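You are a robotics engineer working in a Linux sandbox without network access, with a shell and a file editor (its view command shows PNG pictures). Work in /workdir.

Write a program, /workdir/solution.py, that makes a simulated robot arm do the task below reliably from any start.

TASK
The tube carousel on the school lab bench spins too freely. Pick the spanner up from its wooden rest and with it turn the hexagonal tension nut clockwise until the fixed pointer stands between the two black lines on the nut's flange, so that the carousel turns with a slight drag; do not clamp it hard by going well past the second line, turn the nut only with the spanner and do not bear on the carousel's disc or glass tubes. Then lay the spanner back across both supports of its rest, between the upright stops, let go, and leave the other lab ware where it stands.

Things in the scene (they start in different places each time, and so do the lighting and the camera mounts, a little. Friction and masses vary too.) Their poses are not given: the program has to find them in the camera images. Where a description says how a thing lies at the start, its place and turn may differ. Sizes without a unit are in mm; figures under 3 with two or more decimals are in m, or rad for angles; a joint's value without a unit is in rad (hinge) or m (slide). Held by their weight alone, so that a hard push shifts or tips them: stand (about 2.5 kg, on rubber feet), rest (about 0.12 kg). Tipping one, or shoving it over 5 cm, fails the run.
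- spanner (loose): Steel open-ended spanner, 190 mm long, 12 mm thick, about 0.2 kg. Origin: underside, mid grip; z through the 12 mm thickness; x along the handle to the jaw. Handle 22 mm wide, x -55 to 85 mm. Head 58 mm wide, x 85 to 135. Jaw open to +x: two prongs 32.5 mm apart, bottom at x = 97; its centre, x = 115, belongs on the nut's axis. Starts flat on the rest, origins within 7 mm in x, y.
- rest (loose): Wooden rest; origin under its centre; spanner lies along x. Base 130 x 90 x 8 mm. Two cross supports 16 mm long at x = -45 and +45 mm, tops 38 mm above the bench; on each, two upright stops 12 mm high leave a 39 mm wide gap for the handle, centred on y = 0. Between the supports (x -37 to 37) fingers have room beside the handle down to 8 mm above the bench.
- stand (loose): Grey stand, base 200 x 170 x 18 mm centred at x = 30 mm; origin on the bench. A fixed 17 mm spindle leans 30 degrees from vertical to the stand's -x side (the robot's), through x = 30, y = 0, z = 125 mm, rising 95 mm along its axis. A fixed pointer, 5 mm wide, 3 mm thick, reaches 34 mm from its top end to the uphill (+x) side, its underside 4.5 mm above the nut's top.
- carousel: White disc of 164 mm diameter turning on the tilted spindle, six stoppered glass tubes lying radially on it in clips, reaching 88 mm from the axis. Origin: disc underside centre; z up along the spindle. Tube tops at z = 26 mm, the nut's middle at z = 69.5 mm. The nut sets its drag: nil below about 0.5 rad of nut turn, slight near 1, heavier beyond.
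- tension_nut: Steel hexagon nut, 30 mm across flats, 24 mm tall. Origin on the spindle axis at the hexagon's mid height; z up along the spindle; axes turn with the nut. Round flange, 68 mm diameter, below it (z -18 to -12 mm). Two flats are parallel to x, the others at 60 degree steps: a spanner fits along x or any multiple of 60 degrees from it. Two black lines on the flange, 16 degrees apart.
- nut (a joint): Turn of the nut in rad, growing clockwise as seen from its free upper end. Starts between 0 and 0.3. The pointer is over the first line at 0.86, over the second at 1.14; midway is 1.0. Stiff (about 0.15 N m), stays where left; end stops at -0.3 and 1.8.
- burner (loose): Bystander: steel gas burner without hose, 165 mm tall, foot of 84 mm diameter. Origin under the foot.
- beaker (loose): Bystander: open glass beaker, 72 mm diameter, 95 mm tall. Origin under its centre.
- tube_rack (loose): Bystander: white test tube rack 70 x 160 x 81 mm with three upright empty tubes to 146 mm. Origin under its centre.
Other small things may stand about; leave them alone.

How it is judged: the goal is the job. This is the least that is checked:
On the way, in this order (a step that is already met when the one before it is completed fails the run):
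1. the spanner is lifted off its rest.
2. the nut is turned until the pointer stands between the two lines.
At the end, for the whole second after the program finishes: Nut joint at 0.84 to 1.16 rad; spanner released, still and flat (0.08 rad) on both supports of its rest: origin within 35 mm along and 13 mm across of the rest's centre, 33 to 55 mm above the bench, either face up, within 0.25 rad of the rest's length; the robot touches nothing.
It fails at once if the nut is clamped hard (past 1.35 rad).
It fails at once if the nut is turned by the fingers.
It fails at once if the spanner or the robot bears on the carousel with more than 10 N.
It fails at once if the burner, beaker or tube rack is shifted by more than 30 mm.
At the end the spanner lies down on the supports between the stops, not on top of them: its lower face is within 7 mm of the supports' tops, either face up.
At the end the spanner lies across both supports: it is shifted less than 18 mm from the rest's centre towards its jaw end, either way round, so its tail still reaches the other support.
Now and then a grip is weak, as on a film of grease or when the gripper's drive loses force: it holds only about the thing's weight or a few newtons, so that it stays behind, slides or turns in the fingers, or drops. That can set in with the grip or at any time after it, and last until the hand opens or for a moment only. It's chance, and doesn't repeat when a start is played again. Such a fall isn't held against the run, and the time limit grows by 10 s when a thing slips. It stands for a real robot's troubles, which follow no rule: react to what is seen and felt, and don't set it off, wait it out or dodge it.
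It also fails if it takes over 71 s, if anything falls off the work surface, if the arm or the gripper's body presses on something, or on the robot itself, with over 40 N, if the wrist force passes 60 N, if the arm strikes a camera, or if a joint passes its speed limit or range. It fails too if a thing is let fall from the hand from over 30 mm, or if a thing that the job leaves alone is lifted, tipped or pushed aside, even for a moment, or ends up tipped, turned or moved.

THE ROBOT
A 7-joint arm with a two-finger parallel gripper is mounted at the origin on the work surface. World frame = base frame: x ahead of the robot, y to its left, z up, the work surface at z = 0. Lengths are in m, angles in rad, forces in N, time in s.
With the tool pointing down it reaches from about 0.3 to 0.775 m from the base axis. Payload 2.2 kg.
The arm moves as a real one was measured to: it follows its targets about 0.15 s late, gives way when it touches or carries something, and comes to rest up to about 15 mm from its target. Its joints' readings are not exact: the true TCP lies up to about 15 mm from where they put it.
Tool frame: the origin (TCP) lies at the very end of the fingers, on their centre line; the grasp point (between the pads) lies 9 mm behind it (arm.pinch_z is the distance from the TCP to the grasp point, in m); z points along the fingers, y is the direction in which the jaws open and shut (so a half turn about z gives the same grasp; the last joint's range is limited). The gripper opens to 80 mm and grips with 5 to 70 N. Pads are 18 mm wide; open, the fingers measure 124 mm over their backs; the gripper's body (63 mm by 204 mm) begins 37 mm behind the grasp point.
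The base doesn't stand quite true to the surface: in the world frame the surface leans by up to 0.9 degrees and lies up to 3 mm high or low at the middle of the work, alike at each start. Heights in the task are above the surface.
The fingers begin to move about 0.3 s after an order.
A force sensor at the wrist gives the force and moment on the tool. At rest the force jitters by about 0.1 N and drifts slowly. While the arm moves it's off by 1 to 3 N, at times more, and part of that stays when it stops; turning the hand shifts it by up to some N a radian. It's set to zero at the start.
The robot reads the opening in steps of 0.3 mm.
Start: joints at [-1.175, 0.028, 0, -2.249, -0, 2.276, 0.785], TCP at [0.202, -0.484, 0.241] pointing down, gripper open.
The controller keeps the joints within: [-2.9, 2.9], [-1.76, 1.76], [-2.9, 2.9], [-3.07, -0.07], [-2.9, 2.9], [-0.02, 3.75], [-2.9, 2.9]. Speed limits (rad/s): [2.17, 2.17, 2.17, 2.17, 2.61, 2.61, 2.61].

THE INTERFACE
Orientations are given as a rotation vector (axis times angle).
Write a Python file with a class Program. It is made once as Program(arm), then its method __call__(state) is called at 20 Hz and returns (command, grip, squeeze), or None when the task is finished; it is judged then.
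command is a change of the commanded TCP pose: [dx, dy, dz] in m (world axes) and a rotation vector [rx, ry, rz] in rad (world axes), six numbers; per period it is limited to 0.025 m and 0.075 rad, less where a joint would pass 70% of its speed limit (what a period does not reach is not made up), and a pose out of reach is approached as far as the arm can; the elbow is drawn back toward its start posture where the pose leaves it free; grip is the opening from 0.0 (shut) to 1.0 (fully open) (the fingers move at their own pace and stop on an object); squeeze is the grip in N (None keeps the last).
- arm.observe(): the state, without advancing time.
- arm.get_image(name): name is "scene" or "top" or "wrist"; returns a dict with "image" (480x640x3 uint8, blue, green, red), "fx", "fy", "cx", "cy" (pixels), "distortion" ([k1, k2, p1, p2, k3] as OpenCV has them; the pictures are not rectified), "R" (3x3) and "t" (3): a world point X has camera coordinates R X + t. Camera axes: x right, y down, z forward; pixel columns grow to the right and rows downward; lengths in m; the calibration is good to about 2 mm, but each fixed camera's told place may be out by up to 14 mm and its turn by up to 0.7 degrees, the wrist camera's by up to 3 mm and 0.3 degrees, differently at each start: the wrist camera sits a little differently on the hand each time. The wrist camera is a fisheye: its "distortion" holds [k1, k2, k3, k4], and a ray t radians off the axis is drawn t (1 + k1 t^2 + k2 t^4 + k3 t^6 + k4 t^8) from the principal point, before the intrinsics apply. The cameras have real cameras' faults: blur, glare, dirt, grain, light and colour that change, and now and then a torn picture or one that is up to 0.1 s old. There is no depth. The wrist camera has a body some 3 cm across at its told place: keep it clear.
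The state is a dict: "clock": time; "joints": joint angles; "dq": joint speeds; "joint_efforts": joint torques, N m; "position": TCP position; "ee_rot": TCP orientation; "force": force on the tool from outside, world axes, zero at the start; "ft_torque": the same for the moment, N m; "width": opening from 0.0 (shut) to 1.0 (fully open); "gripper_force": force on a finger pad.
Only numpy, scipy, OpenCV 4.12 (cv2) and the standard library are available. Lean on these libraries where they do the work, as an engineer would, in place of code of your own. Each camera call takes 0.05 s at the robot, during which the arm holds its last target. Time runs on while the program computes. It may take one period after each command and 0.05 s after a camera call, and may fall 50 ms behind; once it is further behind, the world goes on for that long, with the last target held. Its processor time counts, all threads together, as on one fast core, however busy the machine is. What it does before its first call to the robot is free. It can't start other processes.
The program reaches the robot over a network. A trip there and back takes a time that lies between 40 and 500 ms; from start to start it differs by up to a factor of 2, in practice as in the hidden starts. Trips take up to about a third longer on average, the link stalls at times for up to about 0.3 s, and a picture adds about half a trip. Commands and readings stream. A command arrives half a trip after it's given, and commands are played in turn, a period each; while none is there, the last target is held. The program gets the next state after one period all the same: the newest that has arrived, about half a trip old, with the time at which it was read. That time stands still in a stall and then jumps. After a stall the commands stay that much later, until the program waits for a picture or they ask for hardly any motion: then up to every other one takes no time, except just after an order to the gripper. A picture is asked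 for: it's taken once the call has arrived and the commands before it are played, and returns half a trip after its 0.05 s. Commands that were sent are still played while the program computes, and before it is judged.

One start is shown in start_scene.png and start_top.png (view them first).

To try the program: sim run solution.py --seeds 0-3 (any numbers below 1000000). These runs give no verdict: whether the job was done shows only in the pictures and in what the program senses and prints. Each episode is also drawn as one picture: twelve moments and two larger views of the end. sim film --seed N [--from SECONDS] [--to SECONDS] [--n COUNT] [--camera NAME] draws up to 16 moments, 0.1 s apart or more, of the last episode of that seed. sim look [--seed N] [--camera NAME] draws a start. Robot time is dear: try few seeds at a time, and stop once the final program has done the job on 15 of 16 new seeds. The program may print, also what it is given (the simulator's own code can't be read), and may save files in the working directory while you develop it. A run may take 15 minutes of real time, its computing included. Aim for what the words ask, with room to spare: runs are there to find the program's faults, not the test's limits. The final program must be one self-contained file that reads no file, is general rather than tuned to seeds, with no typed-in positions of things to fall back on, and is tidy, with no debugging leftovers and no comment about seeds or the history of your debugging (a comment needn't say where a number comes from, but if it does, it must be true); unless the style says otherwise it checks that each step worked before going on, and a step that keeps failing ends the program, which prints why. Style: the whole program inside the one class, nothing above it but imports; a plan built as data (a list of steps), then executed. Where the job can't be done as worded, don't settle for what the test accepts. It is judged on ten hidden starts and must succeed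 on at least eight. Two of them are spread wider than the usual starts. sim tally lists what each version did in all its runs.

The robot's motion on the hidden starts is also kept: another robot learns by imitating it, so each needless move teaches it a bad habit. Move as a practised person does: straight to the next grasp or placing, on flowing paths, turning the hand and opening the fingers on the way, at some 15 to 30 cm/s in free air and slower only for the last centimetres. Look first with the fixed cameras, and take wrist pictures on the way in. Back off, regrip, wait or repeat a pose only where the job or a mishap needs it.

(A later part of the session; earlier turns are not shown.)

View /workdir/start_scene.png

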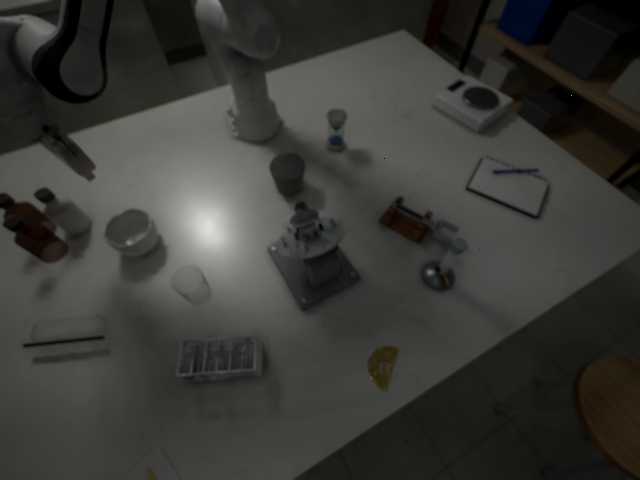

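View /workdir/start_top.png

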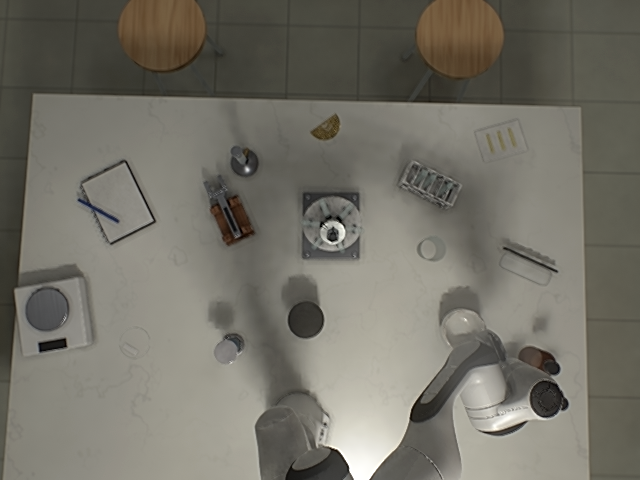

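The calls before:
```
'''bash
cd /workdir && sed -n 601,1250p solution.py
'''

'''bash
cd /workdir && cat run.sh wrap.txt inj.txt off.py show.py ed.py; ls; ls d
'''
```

```text
    def joint_load(self, change):
        """The largest share of a joint's speed limit that a period's change of pose asks for."""
        jacobian = self.kinematics(self.state["joints"] + self.state["dq"] * (self.trip + self.LAG))[1]
        return np.max(np.abs(self.damped_inverse(jacobian) @ change) / self.JOINT_SPEED) / self.PERIOD

    def rehearse(self, joints, poses, interval):
        """The joints along a list of poses, with the elbow drifting back as it does in the controller,
        and the Jacobian's smallest singular value at each."""
        track, ease = [], []
        for goal in poses:
            for _ in range(2):
                tcp, jacobian = self.kinematics(joints)
                _, singular, basis = np.linalg.svd(jacobian)
                drift = -0.25 * interval * basis[-1] * basis[-1, 2] * joints[2]
                joints = joints + self.damped_inverse(jacobian) @ self.between(tcp, goal) + drift
            track.append(joints)
            ease.append(singular[-1])
        return np.array(track), np.array(ease)

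    # ---------------------------------------------------------------- seeing each thing

    def picture(self, camera):
        view = dict(self.arm.get_image(camera))
        asked, self.state = self.state["clock"], self.arm.observe()
        self.picture_times.append(self.state["clock"] - asked)
        self.trip = np.clip((np.median(self.picture_times) - 0.05) / 1.5, 0.04, 0.5)
        view["R"], view["t"] = np.array(view["R"], float), np.array(view["t"], float)
        view["eye"] = -view["R"].T @ view["t"]
        view["light"] = cv2.log(cv2.cvtColor(view["image"], cv2.COLOR_BGR2GRAY).astype(np.float32) + 15)
        if camera == "wrist":
            lens = self.pose(view["eye"])
            lens[:3, :3] = view["R"].T
            if self.hand_on_lens is None:
                self.hand_on_lens = np.linalg.inv(lens) @ self.tool()
            view["hand"] = lens @ self.hand_on_lens
        return view

    @staticmethod
    def brownness(view):
        _, green, red = cv2.split(view["image"].astype(np.float32))
        return (red - green) / (red + green + 20)

    def find_stand(self, view):
        """The stand in the top picture: a dark base under a light disc with a dark nut."""
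        smooth, slopes = cv2.GaussianBlur(view["light"], (0, 0), 0.9), self.slopes(view["light"], 0.9, 0.04)
        base = self.box(-70, 130, -85, 85, 18, 8)
        base = base[np.hypot(base[:, 0] - 0.04, base[:, 1]) > 0.098]    # the disc can hide the remainder
        outward = 0.008 * np.cross(base[:, 3:], (0, 0, 1))
        disc, flange, nut = (self.moved(self.spindle_on_stand, self.circle(*ring))
                             for ring in ((82, -64, 40), (34, -12, 20), (16, 5, 10)))

        def score(T):
            outside, inside = (self.sample(smooth, self.project(view, self.apply(T, base[:, :3] + side)))
                               for side in (outward, -outward))
            return (0.2 * np.tanh(4 * (outside - inside)).mean(1)
                    + 0.35 * self.across(view, slopes, T, base).mean(1)
                    - 0.25 * self.across(view, slopes, T, disc).mean(1)
                    + 0.1 * np.abs(self.across(view, slopes, T, flange)).mean(1)
                    + 0.1 * self.across(view, slopes, T, nut).mean(1))

        return self.best_of(score, self.sweep(view, view["light"], base, 0.06))

    def find_rest(self, view):
        """The rest in the top picture: a brown rectangle, its jaw end away from the robot."""
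        pale = -self.brownness(view)
        slopes = 0.7 * self.slopes(pale, 1.0, 0.03) + 0.3 * self.slopes(view["light"], 0.8, 0.04)
        base = self.box(-65, 65, -45, 45, 8, 8)
        return self.best_of(lambda T: self.across(view, slopes, T, base).mean(1), self.sweep(view, pale, base, 0.04))

    def see_rest(self, view, window):
        spanner = self.spanner if self.held is None else view["hand"] @ self.held
        covers = self.hand_covers(view) + [(9, self.apply(spanner, hull)) for hull in self.spanner_hulls]
        found, _, quality = self.locate(view, 0.3 * view["light"] - 2 * self.brownness(view), self.level(self.rest),
                                        self.rest_edges, lambda T: covers, (0.02, 0.01, 0.1), window)
        if quality > 0.4:
            self.rest = found
        return quality > 0.4

    def see_spanner(self, view, window, guesses):
        """Measure the spanner lying near one of some guessed poses."""
        def near(guess):
            tilt, depth = 0.06, window[1]
            if guess[2, 2] > 0.998:
                guess, tilt = self.level(guess), 0.015
                if self.lies_on_supports(guess, 0.015):
                    guess[2, 3], depth = (self.rest @ self.on_supports)[2, 3], 0.0
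            return self.locate(view, view["light"], guess, self.spanner_edges, lambda T: self.hand_covers(view),
                               (0.01, tilt, 0.1), (window[0], depth))

        found, _, quality = max(map(near, guesses), key=lambda result: result[2])
        if quality > 0.42:
            self.spanner = found
        return quality > 0.42

    def see_lying(self, window, guesses):
        """Measure the spanner under the hand, and its rest; a picture that fails is taken once more."""
        for _ in range(2):
            view = self.picture("wrist")
            if np.linalg.norm((guesses[0] - self.rest)[:2, 3]) < 0.05:
                self.see_rest(view, window)
            if self.see_spanner(view, window, guesses):
                return True
        return False

    def find_spanner(self, view):
        """A spanner lying anyhow under the wrist camera, flat or leaning on something low, and the fit's quality."""
        cell, half, middle = 0.003, 34, self.pose((-0.04, 0, 0))
        bench = self.rest[2, 3]
        xs, ys = (view["eye"][k] + np.arange(-0.33, 0.33, cell) for k in (0, 1))
        plane = self.grid(xs, ys, [bench + 0.025]).reshape(len(xs), len(ys), 3)
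        pixels = self.project(view, plane)
        along_y, along_x = cv2.split(self.slopes(self.sample(view["light"], pixels), 0.7, 0.03) * (pixels[..., 1:] < 375))
        # Doubling the gradient's angle makes a dark and a light edge count alike.
        doubled = [cv2.GaussianBlur(part, (0, 0), 0.8) for part in (along_y ** 2 - along_x ** 2, -2 * along_x * along_y)]
        rows = self.peaks(doubled, self.moved(middle, self.spanner_edges), np.arange(-np.pi, np.pi, 0.09), cell, half,
                          lambda tx, ty: (tx * tx - ty * ty, 2 * tx * ty))
        places = np.column_stack([xs[rows[:, 0].astype(int)], ys[rows[:, 1].astype(int)], rows[:, 2]])[:40]
        slopes, sharp = self.slopes(view["light"], 1.2, 0.02), cv2.GaussianBlur(view["light"], (0, 0), 0.7)
        leans = np.array([self.pose(rotvec=(0, pitch, 0)) @ middle for pitch in np.arange(-0.45, 0.5, 0.15)])
        layers = self.cover_map(view, self.hand_covers(view))

        def score(T):
            return self.agreement(view, slopes, T, self.spanner_edges).mean(1)

        found = []
        for place in self.pose((0, 0, bench + 0.013)) @ self.flat_poses(places):
            ray = view["eye"] - place[:3, 3]
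            options = np.vstack([self.pose(ray * rise / ray[2]) @ place @ leans for rise in (-0.013, 0.005, 0.025)])
            T = self.best_of(score, options, 1)[0]
            found.append(self.fit(view, sharp, T, self.seen_edges(view, T, self.spanner_edges, layers), T,
                                  (0.015, 0.1, 0.1)))
        T, _, quality = max(found, key=lambda result: result[2] + score(result[0][None])[0])
        return T, quality

    def see_held(self, view, fresh=False, tolerant=False):
        """Measure how the spanner lies in the fingers, unless it still lies as before.

        If it has slipped too far for use, it goes back to its rest for a fresh grip."""
        if self.held[0, 0] < 0:
            return                              # held the wrong way round, its head is out of sight
        prior, covers = view["hand"] @ self.held, self.hand_covers(view)
        at_nut = self.jaw_below_pointer(view["hand"])
        if at_nut:
            covers += [(9, self.apply(self.spindle, hull)) for layer, hull in self.stand_hulls if layer > 2]
        layers = self.cover_map(view, covers)
        edges = self.seen_edges(view, prior, self.spanner_edges, layers)
        as_before = self.fit(view, cv2.GaussianBlur(view["light"], (0, 0), 0.8), prior, edges, prior, (1e-5,) * 3)[2]
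        if as_before > 0.6 and not fresh:
            return

        def near(guess, window):
            return self.locate(view, view["light"], guess, self.spanner_edges, lambda T: covers,
                               (0.005, 0.02, 0.01), window)

        found, _, quality = near(prior, (0.006, 0.008))
        if quality < 0.55:
            options = view["hand"] @ self.slips @ self.held
            value = self.agreement(view, self.slopes(view["light"], 2.5, 0.01), options, self.spanner_edges[::2])
            guesses = options[np.argsort(-value.mean(1))[:3]]
            found, _, quality = max([(found, 0, quality)] + [near(T, (0.003, 0.004)) for T in guesses],
                                    key=lambda result: result[2])
        if quality < max(0.4, 0 if fresh else as_before + 0.06):
            return
        held = np.linalg.inv(view["hand"]) @ found
        grip = (np.linalg.inv(held) @ self.grasp_point)[:3, 3]
        self.good_grip = abs(held[2, 0]) < 0.17 and -0.02 < grip[0] < 0.045 and -0.012 < grip[2] < 0.017
        if self.good_grip or not at_nut:
            self.held = held
        if not (self.good_grip or tolerant):
            raise self.Setback("the spanner has slipped in the fingers", "slide off")

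    def see_nut(self, window, heading_doubt=0.01):
        """Take a wrist picture, and measure the spanner in the hand, the spindle and the nut's turn in it."""
        view = self.picture("wrist")
        self.see_held(view)
        rank = 4 if self.jaw_below_pointer(view["hand"]) else 9
        in_front = self.hand_covers(view) + [(rank, self.apply(view["hand"] @ self.held, hull))
                                             for hull in self.spanner_hulls]

        def covers(T):
            return [(layer, self.apply(T, hull)) for layer, hull in self.stand_hulls] + in_front

        prior = self.level(self.spindle @ np.linalg.inv(self.spindle_on_stand)) @ self.spindle_on_stand
        spread = (window[0], 0.012, heading_doubt)
        found, _, _ = self.locate(view, view["light"], prior, self.stand_edges, covers, spread, window, self.nut_turn)
        layers = self.cover_map(view, covers(found))
        evidence = self.turn_evidence + self.read_turn(view, found, layers)
        turn = self.TURNS[np.argmax(evidence)]
        found, more, quality = self.fit(view, cv2.GaussianBlur(view["light"], (0, 0), 0.8), found,
                                        self.seen_edges(view, found, self.stand_edges, layers, turn), prior, spread)
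        if quality > 0.35:
            self.spindle, self.nut_turn, self.turn_evidence = found, turn + more, evidence
        return quality > 0.35

    def read_turn(self, view, spindle, layers):
        """For each turn in the nut's range, how well it explains the hexagon and the two lines in a picture."""
        model = self.stand_edges[self.stand_edges[:, 9] > 0]
        edges = np.vstack([self.moved(T, model) for T in self.flat_poses(np.outer(-self.TURNS, (0, 0, 1)))])
        edges = self.silhouette(view, spindle, edges, 0.0)
        value = self.agreement(view, self.slopes(view["light"], 1.0, 0.03), spindle[None], edges)[0]
        value = (value - 0.25) * self.in_sight(view, spindle, edges, layers)
        return gaussian_filter1d(value.reshape(len(self.TURNS), -1).sum(1), 1.5)

    def hand_covers(self, view):
        half = self.gap() / 2
        return [(9, self.apply(view["hand"], self.grid((-0.011, 0.011), (side * half, side * (half + 0.02)),
                                                       (-0.045, 0)))) for side in (-1, 1)]

    # ---------------------------------------------------------------- fitting edge models to pictures

    def sweep(self, view, channel, edges, soft):
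        """Likely poses on the bench for an outline that encloses low values of a channel."""
        cell, half = 0.005, 34
        xs, ys = np.arange(0.2, 0.95, cell), np.arange(-0.55, 0.6, cell)
        plane = self.grid(xs, ys, edges[:1, 2]).reshape(len(xs), len(ys), 3)
        plan = self.sample(cv2.GaussianBlur(channel, (0, 0), 0.8), self.project(view, plane))
        along_y, along_x = cv2.split(self.slopes(plan, 0.8, soft))
        rows = self.peaks((along_x, along_y), edges, np.arange(-1.4, 1.41, 0.1), cell, half, lambda tx, ty: (ty, -tx))
        places = np.column_stack([xs[rows[:, 0].astype(int)], ys[rows[:, 1].astype(int)], rows[:, 2]])
        return self.flat_poses(places[np.hypot(places[:, 0], places[:, 1]) < 0.82][:200])

    def peaks(self, maps, edges, yaws, cell, half, weights):
        """Correlate an outline, turned by each yaw, with two plan-view maps, weighted by a function of its
        tangent. Returns the local maxima as (row, column, yaw), best first."""
        found = []
        for yaw in yaws:
            turned = self.moved(self.pose(rotvec=(0, 0, yaw)), edges)
            kernels = np.zeros((2, 2 * half + 1, 2 * half + 1), np.float32)
            i, j = (np.round(turned[:, :2] / cell).astype(int) + half).T
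            kernels[:, i, j] = weights(turned[:, 3], turned[:, 4])
            score = cv2.filter2D(maps[0], -1, kernels[0]) + cv2.filter2D(maps[1], -1, kernels[1])
            i, j = np.nonzero((score == cv2.dilate(score, np.ones((5, 5)))) & (score > 0.3 * score.max()))
            found.append(np.column_stack([i, j, np.full(len(i), yaw), score[i, j]]))
        found = np.vstack(found)
        return found[np.argsort(-found[:, 3]), :3]

    def best_of(self, score, options, count=3):
        """Refine the best few poses within their planes on ever finer grids; returns the winner and its score."""
        steps = self.grid(*[(-1, 0, 1)] * 3) * (0.003, 0.003, 0.04)
        found = []
        for T in options[np.argsort(-score(options))[:count]]:
            for scale in 0.7 ** np.arange(5):
                near = T @ self.flat_poses(steps * scale)
                values = score(near)
                T = near[np.argmax(values)]
            found.append((T, values.max()))
        return max(found, key=lambda pair: pair[1])

    def locate(self, view, channel, prior, model, covers, spread, window, turn=0.0):
        """Search a window (sideways, in depth) round a prior pose for a model, and fit the likeliest places.

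        Returns the best result of `fit`."""
        edges = self.seen_edges(view, prior, model, self.cover_map(view, covers(prior)), turn)
        if len(edges) < 15:
            return prior, 0.0, 0.0
        edges = edges[::1 + len(edges) // 150]
        world = self.apply(prior, edges[:, :3])
        ray = min(world - view["eye"], key=np.linalg.norm)
        step = 0.02 * np.linalg.norm(ray)
        wide, deep = np.ceil(window[0] / step), np.ceil(window[1] / (1.6 * step))
        cells = self.grid(*[np.arange(-wide, wide + 1)] * 2, np.arange(-deep, deep + 1))
        shifts = step * cells @ np.array([prior[:3, 0], prior[:3, 1], 1.6 * ray / np.linalg.norm(ray)])
        normals = self.outline(view, prior, edges)[1].astype(np.float32)
        pixels = self.project(view, world.astype(np.float32) + shifts[:, None].astype(np.float32))
        slopes = self.sample(self.slopes(channel, 1.8, 0.015), pixels)
        value = slopes[..., 0] * normals[:, 0] + slopes[..., 1] * normals[:, 1]
        score = np.where(edges[:, 8] > 0, value, np.abs(value)).mean(1)
        sharp = cv2.GaussianBlur(channel, (0, 0), 0.8)
        found = []
        for _ in range(3):
            best = np.argmax(score)
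            score[np.abs(cells - cells[best]).max(1) <= 1] = -1
            T = self.pose(shifts[best]) @ prior
            edges = self.seen_edges(view, T, model, self.cover_map(view, covers(T)), turn)
            found.append(self.fit(view, sharp, T, edges, prior, spread))
        return max(found, key=lambda result: result[2])

    def fit(self, view, channel, T, edges, prior, spread):
        """Pull a model on to the nearest edges in a picture by robust least squares.

        The unknowns are a shift and a rotation in the model's axes, and a further clockwise turn of the
        edges that turn with the nut. `spread` is how far shift, tilt and heading may stray from the prior.
        Returns the pose, the further turn, and from 0 to 1 how well the samples found edges."""
        if len(edges) < 15:
            return T, 0.0, 0.0
        turn, turning = 0.0, edges[:, 9:] > 0
        stiffness = np.diag(np.repeat((*spread, 0.1), (3, 2, 1, 1)) ** -2.0)
        for reach in (5, 3, 2):
            pixels, normals = self.outline(view, T, edges)
            gap, strength = self.nearest_edges(channel, pixels, normals, edges[:, 8] > 0, reach)
            nudged = self.project(view, self.apply(T, edges[:, :3]) + 1e-4 * T[:3, :3].T[:, None])
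            shift = ((nudged - pixels) * normals).sum(-1).T / 1e-4
            spin = np.cross(edges[:, :3], shift)
            J = np.hstack([shift, spin, -spin[:, 2:] * turning])
            pull = np.r_[self.between(np.eye(4), np.linalg.inv(T) @ prior), -turn]
            step = np.zeros(7)
            for scale in reach * np.array([1, 0.6, 0.4, 0.4]):
                weight = 0.3 * strength / (1 + ((gap - J @ step) / scale) ** 2) ** 2
                step = np.linalg.solve((J.T * weight) @ J + stiffness, J.T @ (weight * gap) + stiffness @ pull)
            T = T @ self.pose(step[:3], step[3:6])
            edges = np.where(turning, self.moved(self.pose(rotvec=(0, 0, -step[6])), edges), edges)
            turn += step[6]
        return T, turn, np.mean(strength / (1 + ((gap - J @ step) / 1.3) ** 4))

    def nearest_edges(self, channel, pixels, normals, dark_inside, reach):
        """For each sample: the distance in pixels along its normal to the likeliest edge, and its strength."""
        offsets = np.arange(-2 * reach - 1, 2 * reach + 1.1, 0.5)
        rays = pixels[:, None] + offsets[:, None] * normals[:, None]
        along = (normals[:, ::-1] * (1, -1))[:, None]
        profile = np.mean([self.sample(channel, rays + k * along) for k in (-3, -1.5, 0, 1.5, 3)], axis=0)
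        rise = np.gradient(profile, 0.5, axis=1)
        rise = np.where(dark_inside[:, None], rise.clip(0), np.abs(rise))
        peak = rise[:, 1:-1] * (rise[:, 1:-1] > np.maximum(rise[:, 2:], rise[:, :-2]))
        strength, offsets = peak / (peak + 0.02), offsets[1:-1]
        pick = np.argmax(strength * np.exp(-0.5 * (offsets / (1.3 * reach)) ** 2), axis=1)
        return offsets[pick], strength[np.arange(len(pick)), pick]

    def silhouette(self, view, T, edges, turn):
        """A model's samples with the nut turned; a side face in view is bounded by its lower edge."""
        edges = np.where(edges[:, 9:] > 0, self.moved(self.pose(rotvec=(0, 0, -turn)), edges), edges)
        eye = T[:3, :3].T @ (view["eye"] - T[:3, 3]) - edges[:, :3]
        edges[:, 2] -= edges[:, 6] * (eye[:, 0] * edges[:, 4] > eye[:, 1] * edges[:, 3])
        return edges

    def cover_map(self, view, covers):
        """For each pixel of a wrist picture, the layer of the foremost convex part over it."""
        layers = np.zeros((480, 640), np.uint8)
        for layer, corners in sorted(covers, key=lambda cover: cover[0]):
            hull = cv2.convexHull(np.round(self.project(view, corners)).astype(np.int32))
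            cv2.fillConvexPoly(layers, hull, layer)
            cv2.polylines(layers, [hull], True, layer, 5)
        layers[:3] = layers[375:] = layers[:, :40] = layers[:, 600:] = 255      # borders, gripper's body
        return layers

    def in_sight(self, view, T, edges, layers):
        pixels = np.round(self.project(view, self.apply(T, edges[:, :3]))).astype(int)
        return layers[pixels[..., 1].clip(0, 479), pixels[..., 0].clip(0, 639)] <= edges[:, 7]

    def seen_edges(self, view, T, model, layers, turn=0.0):
        edges = self.silhouette(view, T, model, turn)
        return edges[self.in_sight(view, T, edges, layers)]

    @staticmethod
    def project(view, points):
        """Pixels of world points, for arrays of any leading shape."""
        local = points @ view["R"].T.astype(points.dtype) + view["t"].astype(points.dtype)
        x, y, z = local[..., 0], local[..., 1], local[..., 2]
        k = [float(value) for value in view["distortion"]]
        if len(k) == 4:
            radius = np.sqrt(x * x + y * y) + 1e-9
            angle = np.arctan2(radius, z)
            q = angle * angle
            scale = angle * (1 + q * (k[0] + q * (k[1] + q * (k[2] + q * k[3])))) / radius
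        else:
            q = (x * x + y * y) / (z * z)
            scale = (1 + q * (k[0] + q * (k[1] + q * k[4]))) / z
        return np.stack([view["fx"] * scale * x + view["cx"], view["fy"] * scale * y + view["cy"]], -1)

    @staticmethod
    def sample(image, pixels):
        return cv2.remap(image, pixels.astype(np.float32), None, cv2.INTER_LINEAR, borderMode=cv2.BORDER_REPLICATE)

    def outline(self, view, T, edges):
        """Pixels of edge samples, and their unit normals (outward on an anticlockwise outline)."""
        pixels = self.project(view, self.apply(T, edges[:, :3]))
        along = self.project(view, self.apply(T, edges[:, :3] + 0.001 * edges[:, 3:6])) - pixels
        along /= np.linalg.norm(along, axis=-1, keepdims=True) + 1e-9
        return pixels, along[..., ::-1] * (-1, 1)

    @staticmethod
    def slopes(channel, blur, soft):
        """The image gradient, saturated so that faint and strong edges count nearly alike."""
        smooth = cv2.GaussianBlur(channel, (0, 0), blur)
        gx, gy = (cv2.Sobel(smooth, cv2.CV_32F, *order, scale=1 / 8) for order in ((1, 0), (0, 1)))
        size = cv2.magnitude(gx, gy) + soft
        return cv2.merge([gx / size, gy / size])

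    def across(self, view, slopes, T, edges):
        """The slope outward across each edge sample, for a stack of poses."""
        pixels, normals = self.outline(view, T, edges)
        return (self.sample(slopes, pixels) * normals).sum(-1)

    def agreement(self, view, slopes, T, edges):
        """As `across`, but the slope's sign counts only where the inside is known to be darker."""
        value = self.across(view, slopes, T, edges)
        return np.where(edges[:, 8] > 0, value, np.abs(value))

    # ---------------------------------------------------------------- models of the things (outlines in mm)

    def build_models(self):
        tag, line, circle, box = self.tag, self.line, self.circle, self.box
        self.hand_on_lens = None
        self.links = np.array([self.pose(rotvec=(alpha * np.pi / 2, 0, 0)) @ self.pose((a, 0, d))
                               for a, d, alpha in self.LINKS])
        self.tcp_on_last_link = self.pose((0, 0, 0.2192), (0, 0, -np.pi / 4))
        self.downward = self.pose(rotvec=(np.pi, 0, 0))
        self.grasp_point = self.pose((0, 0, -self.arm.pinch_z))
        # The ways the spanner can shift between the pads: turning about the grasp point, and sliding.
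        self.slips = np.array([self.grasp_point @ self.pose(rotvec=(0, pitch, 0)) @ self.pose((x, 0, z))
                               for pitch, x, z in self.grid(np.arange(-1.0, 0.7, 0.06), np.arange(-0.02, 0.031, 0.005),
                                                            (-0.005, 0, 0.005))]) @ np.linalg.inv(self.grasp_point)
        self.on_supports = self.pose((0, 0, 0.038))
        # The spanner lies flat, or its heavy head has tipped it over the front support and down to the bench.
        tipped = self.pose((0.053, 0, 0.038), (0, 0.42, 0)) @ self.pose((-0.042, 0, 0))
        self.ways_on_rest = np.array([self.on_supports, tipped])
        self.jaw_on_spanner = self.pose((0.115, 0, 0.006))
        # The spindle's frame: origin at the nut's middle, z up the spindle, x along the pointer.
        self.spindle_on_stand = self.pose((0.03, 0, 0.125), (0, -np.pi / 6, 0)) @ self.pose((0, 0, 0.0755))

        head = [(86, -29), (135, -29), (135, -16.25), (97, -16.25), (97, 16.25), (135, 16.25), (135, 29), (86, 29)]
        self.spanner_edges = np.vstack([
            tag(line(head, 11, 4), depth=10),
            tag(line([(68, 11), (-55, 11), (-55, -11), (68, -11)], 10, 5), depth=8),
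            tag(line([(38, 6), (-42, 6), (-42, -6), (38, -6)], 12, 5), dark=1),       # the handle's dark inlay
            tag(line([(38, -6), (38, 6)], 12, 2), dark=1)])
        self.spanner_hulls = [self.grid(xs, ys, (0, 12)) / 1000 for xs, ys in (
            ((-55, 85), (-11, 11)), ((74, 97), (-27, 27)), ((85, 135), (-29, -16.25)), ((85, 135), (16.25, 29)))]

        side = np.vstack([line([(-25, -45), (30, -45)], 8, 4), line([(37, -45), (53, -45)], 38, 2.5),
                          line([(-53, -45), (-37, -45)], 38, 2.5)])
        self.rest_edges = np.vstack([
            tag(np.vstack([side, self.moved(self.pose(rotvec=(0, 0, np.pi)), side),
                           line([(-53, 45), (-53, 31)], 38, 3), line([(-53, -31), (-53, -45)], 38, 3)]), dark=1),
            tag(line([(65, -45), (65, 45)], 8, 3), depth=8, dark=1)])

        hexagon = [(17.32 * np.cos(a), 17.32 * np.sin(a)) for a in np.arange(7) * np.pi / 3]
        stroke = np.vstack([line([(21, -0.8), (33, -0.8)], -11.7, 3), line([(33, 0.8), (21, 0.8)], -11.7, 3)])
        marks = np.vstack([self.moved(self.pose(rotvec=(0, 0, angle)), stroke) for angle in (0.86, 1.14)])
        self.stand_edges = np.vstack([
            tag(self.moved(np.linalg.inv(self.spindle_on_stand), box(-70, 130, -85, 85, 17, 10)), dark=1),
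            tag(circle(82, -64, 70), depth=5, layer=1),                                 # disc
            tag(circle(34, -12.5, 50), depth=5, layer=2),                               # flange
            tag(marks, layer=2, dark=1, turns=1),
            tag(line(hexagon, 11, 3), depth=23, layer=3, turns=1),
            tag(circle(11.5, 19.5, 24)[2:-2], layer=5),                                 # the pointer's hub
            tag(line([(16, -2.5), (34, -2.5), (34, 2.5), (16, 2.5)], 19.5, 2), layer=5, dark=1)])
        self.stand_hulls = [(layer, outline[:, :3]) for layer, outline in (
            (1, circle(84, -62, 20)), (2, circle(34, -14, 16)),
            (3, np.vstack([circle(16.5, -12, 12), circle(16.5, 12, 12)])),
            (5, circle(11, 19.5, 12)), (5, box(0, 34, -2.5, 2.5, 18, 3)))]

    @staticmethod
    def tag(edges, depth=0, layer=0, dark=0, turns=0):
        """Append to edge samples (point, tangent): the depth of the side face below them, their rank in
        hiding one another, whether the inside is known to be darker, and whether they turn with the nut."""
        return np.hstack([edges, np.tile([depth / 1000, layer, dark, turns], (len(edges), 1))])

    @staticmethod
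    def line(corners, z, step):
        corners, rows = np.array(corners, float), []
        for a, b in zip(corners, corners[1:]):
            length = np.linalg.norm(b - a)
            count = max(1, round(length / step))
            for share in (np.arange(count) + 0.5) / count:
                rows.append([*(a + share * (b - a)) / 1000, z / 1000, *(b - a) / length, 0])
        return np.array(rows)

    def box(self, x0, x1, y0, y1, z, step):
        return self.line([(x0, y0), (x1, y0), (x1, y1), (x0, y1), (x0, y0)], z, step)

    @staticmethod
    def circle(radius, z, count):
        angles = (np.arange(count) + 0.5) * 2 * np.pi / count
        cos, sin, zero = np.cos(angles), np.sin(angles), np.zeros(count)
        return np.column_stack([radius / 1000 * cos, radius / 1000 * sin, zero + z / 1000, -sin, cos, zero])

    # ---------------------------------------------------------------- poses

    @staticmethod
    def pose(position=(0, 0, 0), rotvec=(0, 0, 0)):
        T = np.eye(4)
        T[:3, :3], T[:3, 3] = cv2.Rodrigues(np.array(rotvec, float))[0], position
        return T

    @staticmethod
    def flat_poses(rows):
        """A stack of poses in the xy plane from rows of (x, y, yaw)."""
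        x, y, yaw = np.asarray(rows, float).T
        T = np.tile(np.eye(4), (len(x), 1, 1))
        T[:, 0, 0] = T[:, 1, 1] = np.cos(yaw)
        T[:, 1, 0], T[:, 0, 1], T[:, 0, 3], T[:, 1, 3] = np.sin(yaw), -np.sin(yaw), x, y
        return T

    @staticmethod
    def heading(T):
        return np.arctan2(T[1, 0], T[0, 0])

    def level(self, T):
        return self.pose(T[:3, 3], (0, 0, self.heading(T)))

    @staticmethod
    def between(A, B):
        """The shift and the rotation vector, in world axes, that lead from one pose to another."""
        return np.r_[B[:3, 3] - A[:3, 3], Rotation.from_matrix(B[:3, :3] @ A[:3, :3].T).as_rotvec()]

    def nudged(self, T, change):
        result = self.pose(T[:3, 3] + change[:3], change[3:])
        result[:3, :3] = result[:3, :3] @ T[:3, :3]
        return result

    def length(self, change):
        return max(np.linalg.norm(change[:3]), self.TURN_RADIUS * np.linalg.norm(change[3:]))

    @staticmethod
    def beyond(vector, band):
        """The part of a vector that exceeds a dead band."""
        return vector * max(0.0, 1 - band / (np.linalg.norm(vector) + 1e-12))

    @staticmethod
    def at_height(point, z):
        return np.array([point[0], point[1], z])

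    @staticmethod
    def apply(T, points):
        return points @ np.swapaxes(T[..., :3, :3], -1, -2) + T[..., None, :3, 3]

    def moved(self, T, edges):
        return np.hstack([self.apply(T, edges[:, :3]), edges[:, 3:6] @ T[:3, :3].T, edges[:, 6:]])

    @staticmethod
    def grid(*axes):
        return np.stack(np.meshgrid(*axes, indexing="ij"), -1).reshape(-1, len(axes))
```

```text
cd /workdir; cat solution.py wrap.txt $2 > dev.py; sim run dev.py --seeds $1 > out.txt; grep -v drawn out.txt | sed 's/(forces smoothed.*limit)//' | grep -v printed:; grep drawn out.txt | tail -1
awk '/^seed [0-9]+:/{s=$2+0} $1=="log"{system("mv d/"$2".pkl d/r"s".pkl; mv d/"$2".txt d/r"s".txt")}' out.txt

import pickle,time
np.set_printoptions(precision=1,suppress=True,linewidth=200)
Base=Program
class Program(Base):
    def __init__(s,arm):
        s.L=[];s.pe=np.zeros(6);s.P=[];s.stepname='';s.lines=[];super().__init__(arm)
    def path_error(s): s.pe=super().path_error();return s.pe
    def find_spanner(s,v):
        r=super().find_spanner(v);s.P[-1]['fits'].append(('span',r[0],s.spanner_edges));s.say('   FIND',s.d(np.eye(4),r[0]),'q%.2f'%r[1]);return r
    def say(s,*a): s.lines.append('%5.2f '%s.state['clock']+' '.join(map(str,a)))
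    def make_plan(s):
        def w(n,a):
            def g():
                s.stepname=n;s.say('==',n)
                try: yield from a() or ()
                except s.Setback as e: s.say('!!',e);raise
            return g
        return [(r[0],w(r[0],r[1]),*r[2:]) for r in super().make_plan()]
    def picture(s,c):
        v=super().picture(c);s.P.append(dict(v={k:x for k,x in v.items() if k!='light'},cam=c,step=s.stepname,t=s.state['clock'],fits=[],before={k:getattr(s,k,None) for k in('rest','spanner','spindle','held','nut_turn','state','flats')}));return v
    def d(s,A,B): c=s.between(np.eye(4),np.linalg.inv(A)@B);return '%s %s'%(c[:3]*1000,np.degrees(c[3:]))
    def fit(s,v,c,T,e,*a):
        r=super().fit(v,c,T,e,*a);s.lastfit=(r,e);s.allf=getattr(s,'allf',[])[-12:]+[(r,e)];return r
    def locate(s,v,c,prior,model,*a):
        r=super().locate(v,c,prior,model,*a);n='rest' if model is s.rest_edges else 'stand' if model is s.stand_edges else 'span'
        if n!='stand': s.P[-1]['fits'].append((n,r[0],next((e for x,e in s.allf if x is r),model)));s.say('  ',n,s.d(prior,r[0]),'q%.2f'%r[2])
        return r
    def see_nut(s,*a):
        o=s.spindle;r=super().see_nut(*a);f,e=s.lastfit;s.P[-1]['fits'].append(('stand',f[0],e));j=s.jaw_on_nut(s.P[-1]['v']['hand'])
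        s.say('   NUT',s.d(o,f[0]),'q%.2f turn %.3f'%(f[2],s.nut_turn),'injaw',j[0]*1000,'%.3f'%j[1]);return r
    def cost_of_flats(s,k):
        c=super().cost_of_flats(k);s.say('   flats',k,'%.2f'%c,'clutter %.2f'%s.cl);return c
    def clutter_under(s,*a): s.cl=super().clutter_under(*a);return s.cl
    def __call__(s,st):
        try: r=super().__call__(st)
        except Exception:
            import traceback;print(traceback.format_exc());r=None
        s.L.append(dict(st=st,aim=s.aim,sent=s.sent,trim=s.trim.copy(),step=s.stepname,c=s.contact(),miss=s.pe,j=s.jaw_on_nut(s.tool()) if s.held is not None and s.flats is not None else None))
        if r is None:
            f='%d'%(time.time_ns()//1000%10**8);print('log',f,'flats',s.flats,'roll %.2f'%s.roll,'final',s.spanner is not None and s.d(s.rest@s.on_supports,s.spanner))
            pickle.dump(dict(L=s.L,P=s.P),open('/workdir/d/%s.pkl'%f,'wb'));open('/workdir/d/%s.txt'%f,'w').write('\n'.join(s.lines)+'\n')
        return r
Logged=Program
class Program(Logged):
    n=0;active=None
    def __call__(s,st):
        r=super().__call__(st)
        if r is None: return r
        if s.stepname==STEP: s.n+=1
        if s.n==AT and s.active is None: s.active=DUR;s.say('INJECT')
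        if s.active:
            s.active-=1
            if r[1]>0: s.active=0
            else: return (r[0],OPEN,5.0)
        return r
import pickle,glob,time,sys,cv2,numpy as np
from solution import Program
np.set_printoptions(precision=1,suppress=True,linewidth=220)
D0=pickle.load(open(sorted(glob.glob('d/s_*'))[0],'rb'))
class Arm:
    v=None;pinch_z=.0088
    def observe(s): return D0['st']
    def get_image(s,n): return s.v
arm=Arm();V=Program(arm)
def load(s): return pickle.load(open(f'd/r{s}.pkl','rb'))
from off import *
O=[]
for s in sys.argv[1:]:
  s,*sel=s.split(':');P=[p for p in load(s)['P'] if p['cam']=='wrist' and p['step']!='survey']
  if sel: P=[p for p in P if float(sel[0])<=p['t']<=float(sel[1])]
  for p in P:
    v=p['v'];im=v['image'];k=1.25;im=np.clip(im*(230/np.percentile(im[:300,200:440],97)),0,255).astype(np.uint8)
    im=cv2.resize(im[0:390,110:490],None,fx=k,fy=k,interpolation=cv2.INTER_CUBIC)
    for n,T,e in p['fits']:
        for q in V.outline(v,T,e)[0]: cv2.circle(im,tuple(np.round((q+.5-(110,0))*k-.5).astype(int).tolist()),1,dict(rest=(255,255,0),span=(0,255,0),stand=(0,0,255))[n],-1)
    cv2.putText(im,'%s %s %.1f'%(s,p['step'],p['t']),(5,478),0,.6,(0,255,255),2);O.append(im)
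O=O[:16]
while len(O)%4:O.append(O[0]*0)
cv2.imwrite('m.png',np.vstack([np.hstack(O[i:i+4]) for i in range(0,len(O),4)]))
import re
class Ed:
    def __init__(s): s.s=open('/workdir/solution.py').read()
    def rep(s,a,b):
        assert s.s.count(a)==1,(s.s.count(a),a); s.s=s.s.replace(a,b)
    def fn(s,name,text):
        m=re.search(r'    def %s\(.*?\n(?=\n    (def |@|# ---))'%name,s.s,re.S); assert m,name
        text=text.strip('\n'); s.s=s.s[:m.start()]+(text+'\n' if text else '')+s.s[m.end()+(0 if text else 1):]
    def save(s): open('/workdir/solution.py','w').write(s.s)
a.py
cl.py
d
dev.py
ed.py
ident.py
ident2.py
ident3.py
inj.txt
inj2.txt
k2.py
kin.py
m.png
m2.png
off.py
out.txt
p0.py
p1.py
pics
run.sh
show.py
solution.py
start_scene.png
start_top.png
t_top.py
t_w.py
tops
tq.py
tr.py
vis.py
wrap.txt
m_497_261.pkl
m_596_198.pkl
m_618_245.pkl
m_659_161.pkl
r0.pkl
r0.txt
r1.pkl
r1.txt
r10.pkl
r10.txt
r11.pkl
r11.txt
r12.pkl
r12.txt
r14.pkl
r14.txt
r15.pkl
r15.txt
r16.pkl
r16.txt
r18.pkl
r18.txt
r19.pkl
r19.txt
r2.pkl
r2.txt
r20.pkl
r20.txt
r21.pkl
r21.txt
r25.pkl
r25.txt
r26.pkl
r26.txt
r29.pkl
r29.txt
r3.pkl
r3.txt
r31.pkl
r31.txt
r4.pkl
r4.txt
r44.pkl
r44.txt
r5.pkl
r5.txt
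r59.pkl
r59.txt
r6.pkl
r6.txt
r7.pkl
r7.txt
r8.pkl
r8.txt
r9.pkl
r9.txt
s_1799188642824963440.pkl
s_1799188642938350861.pkl
```

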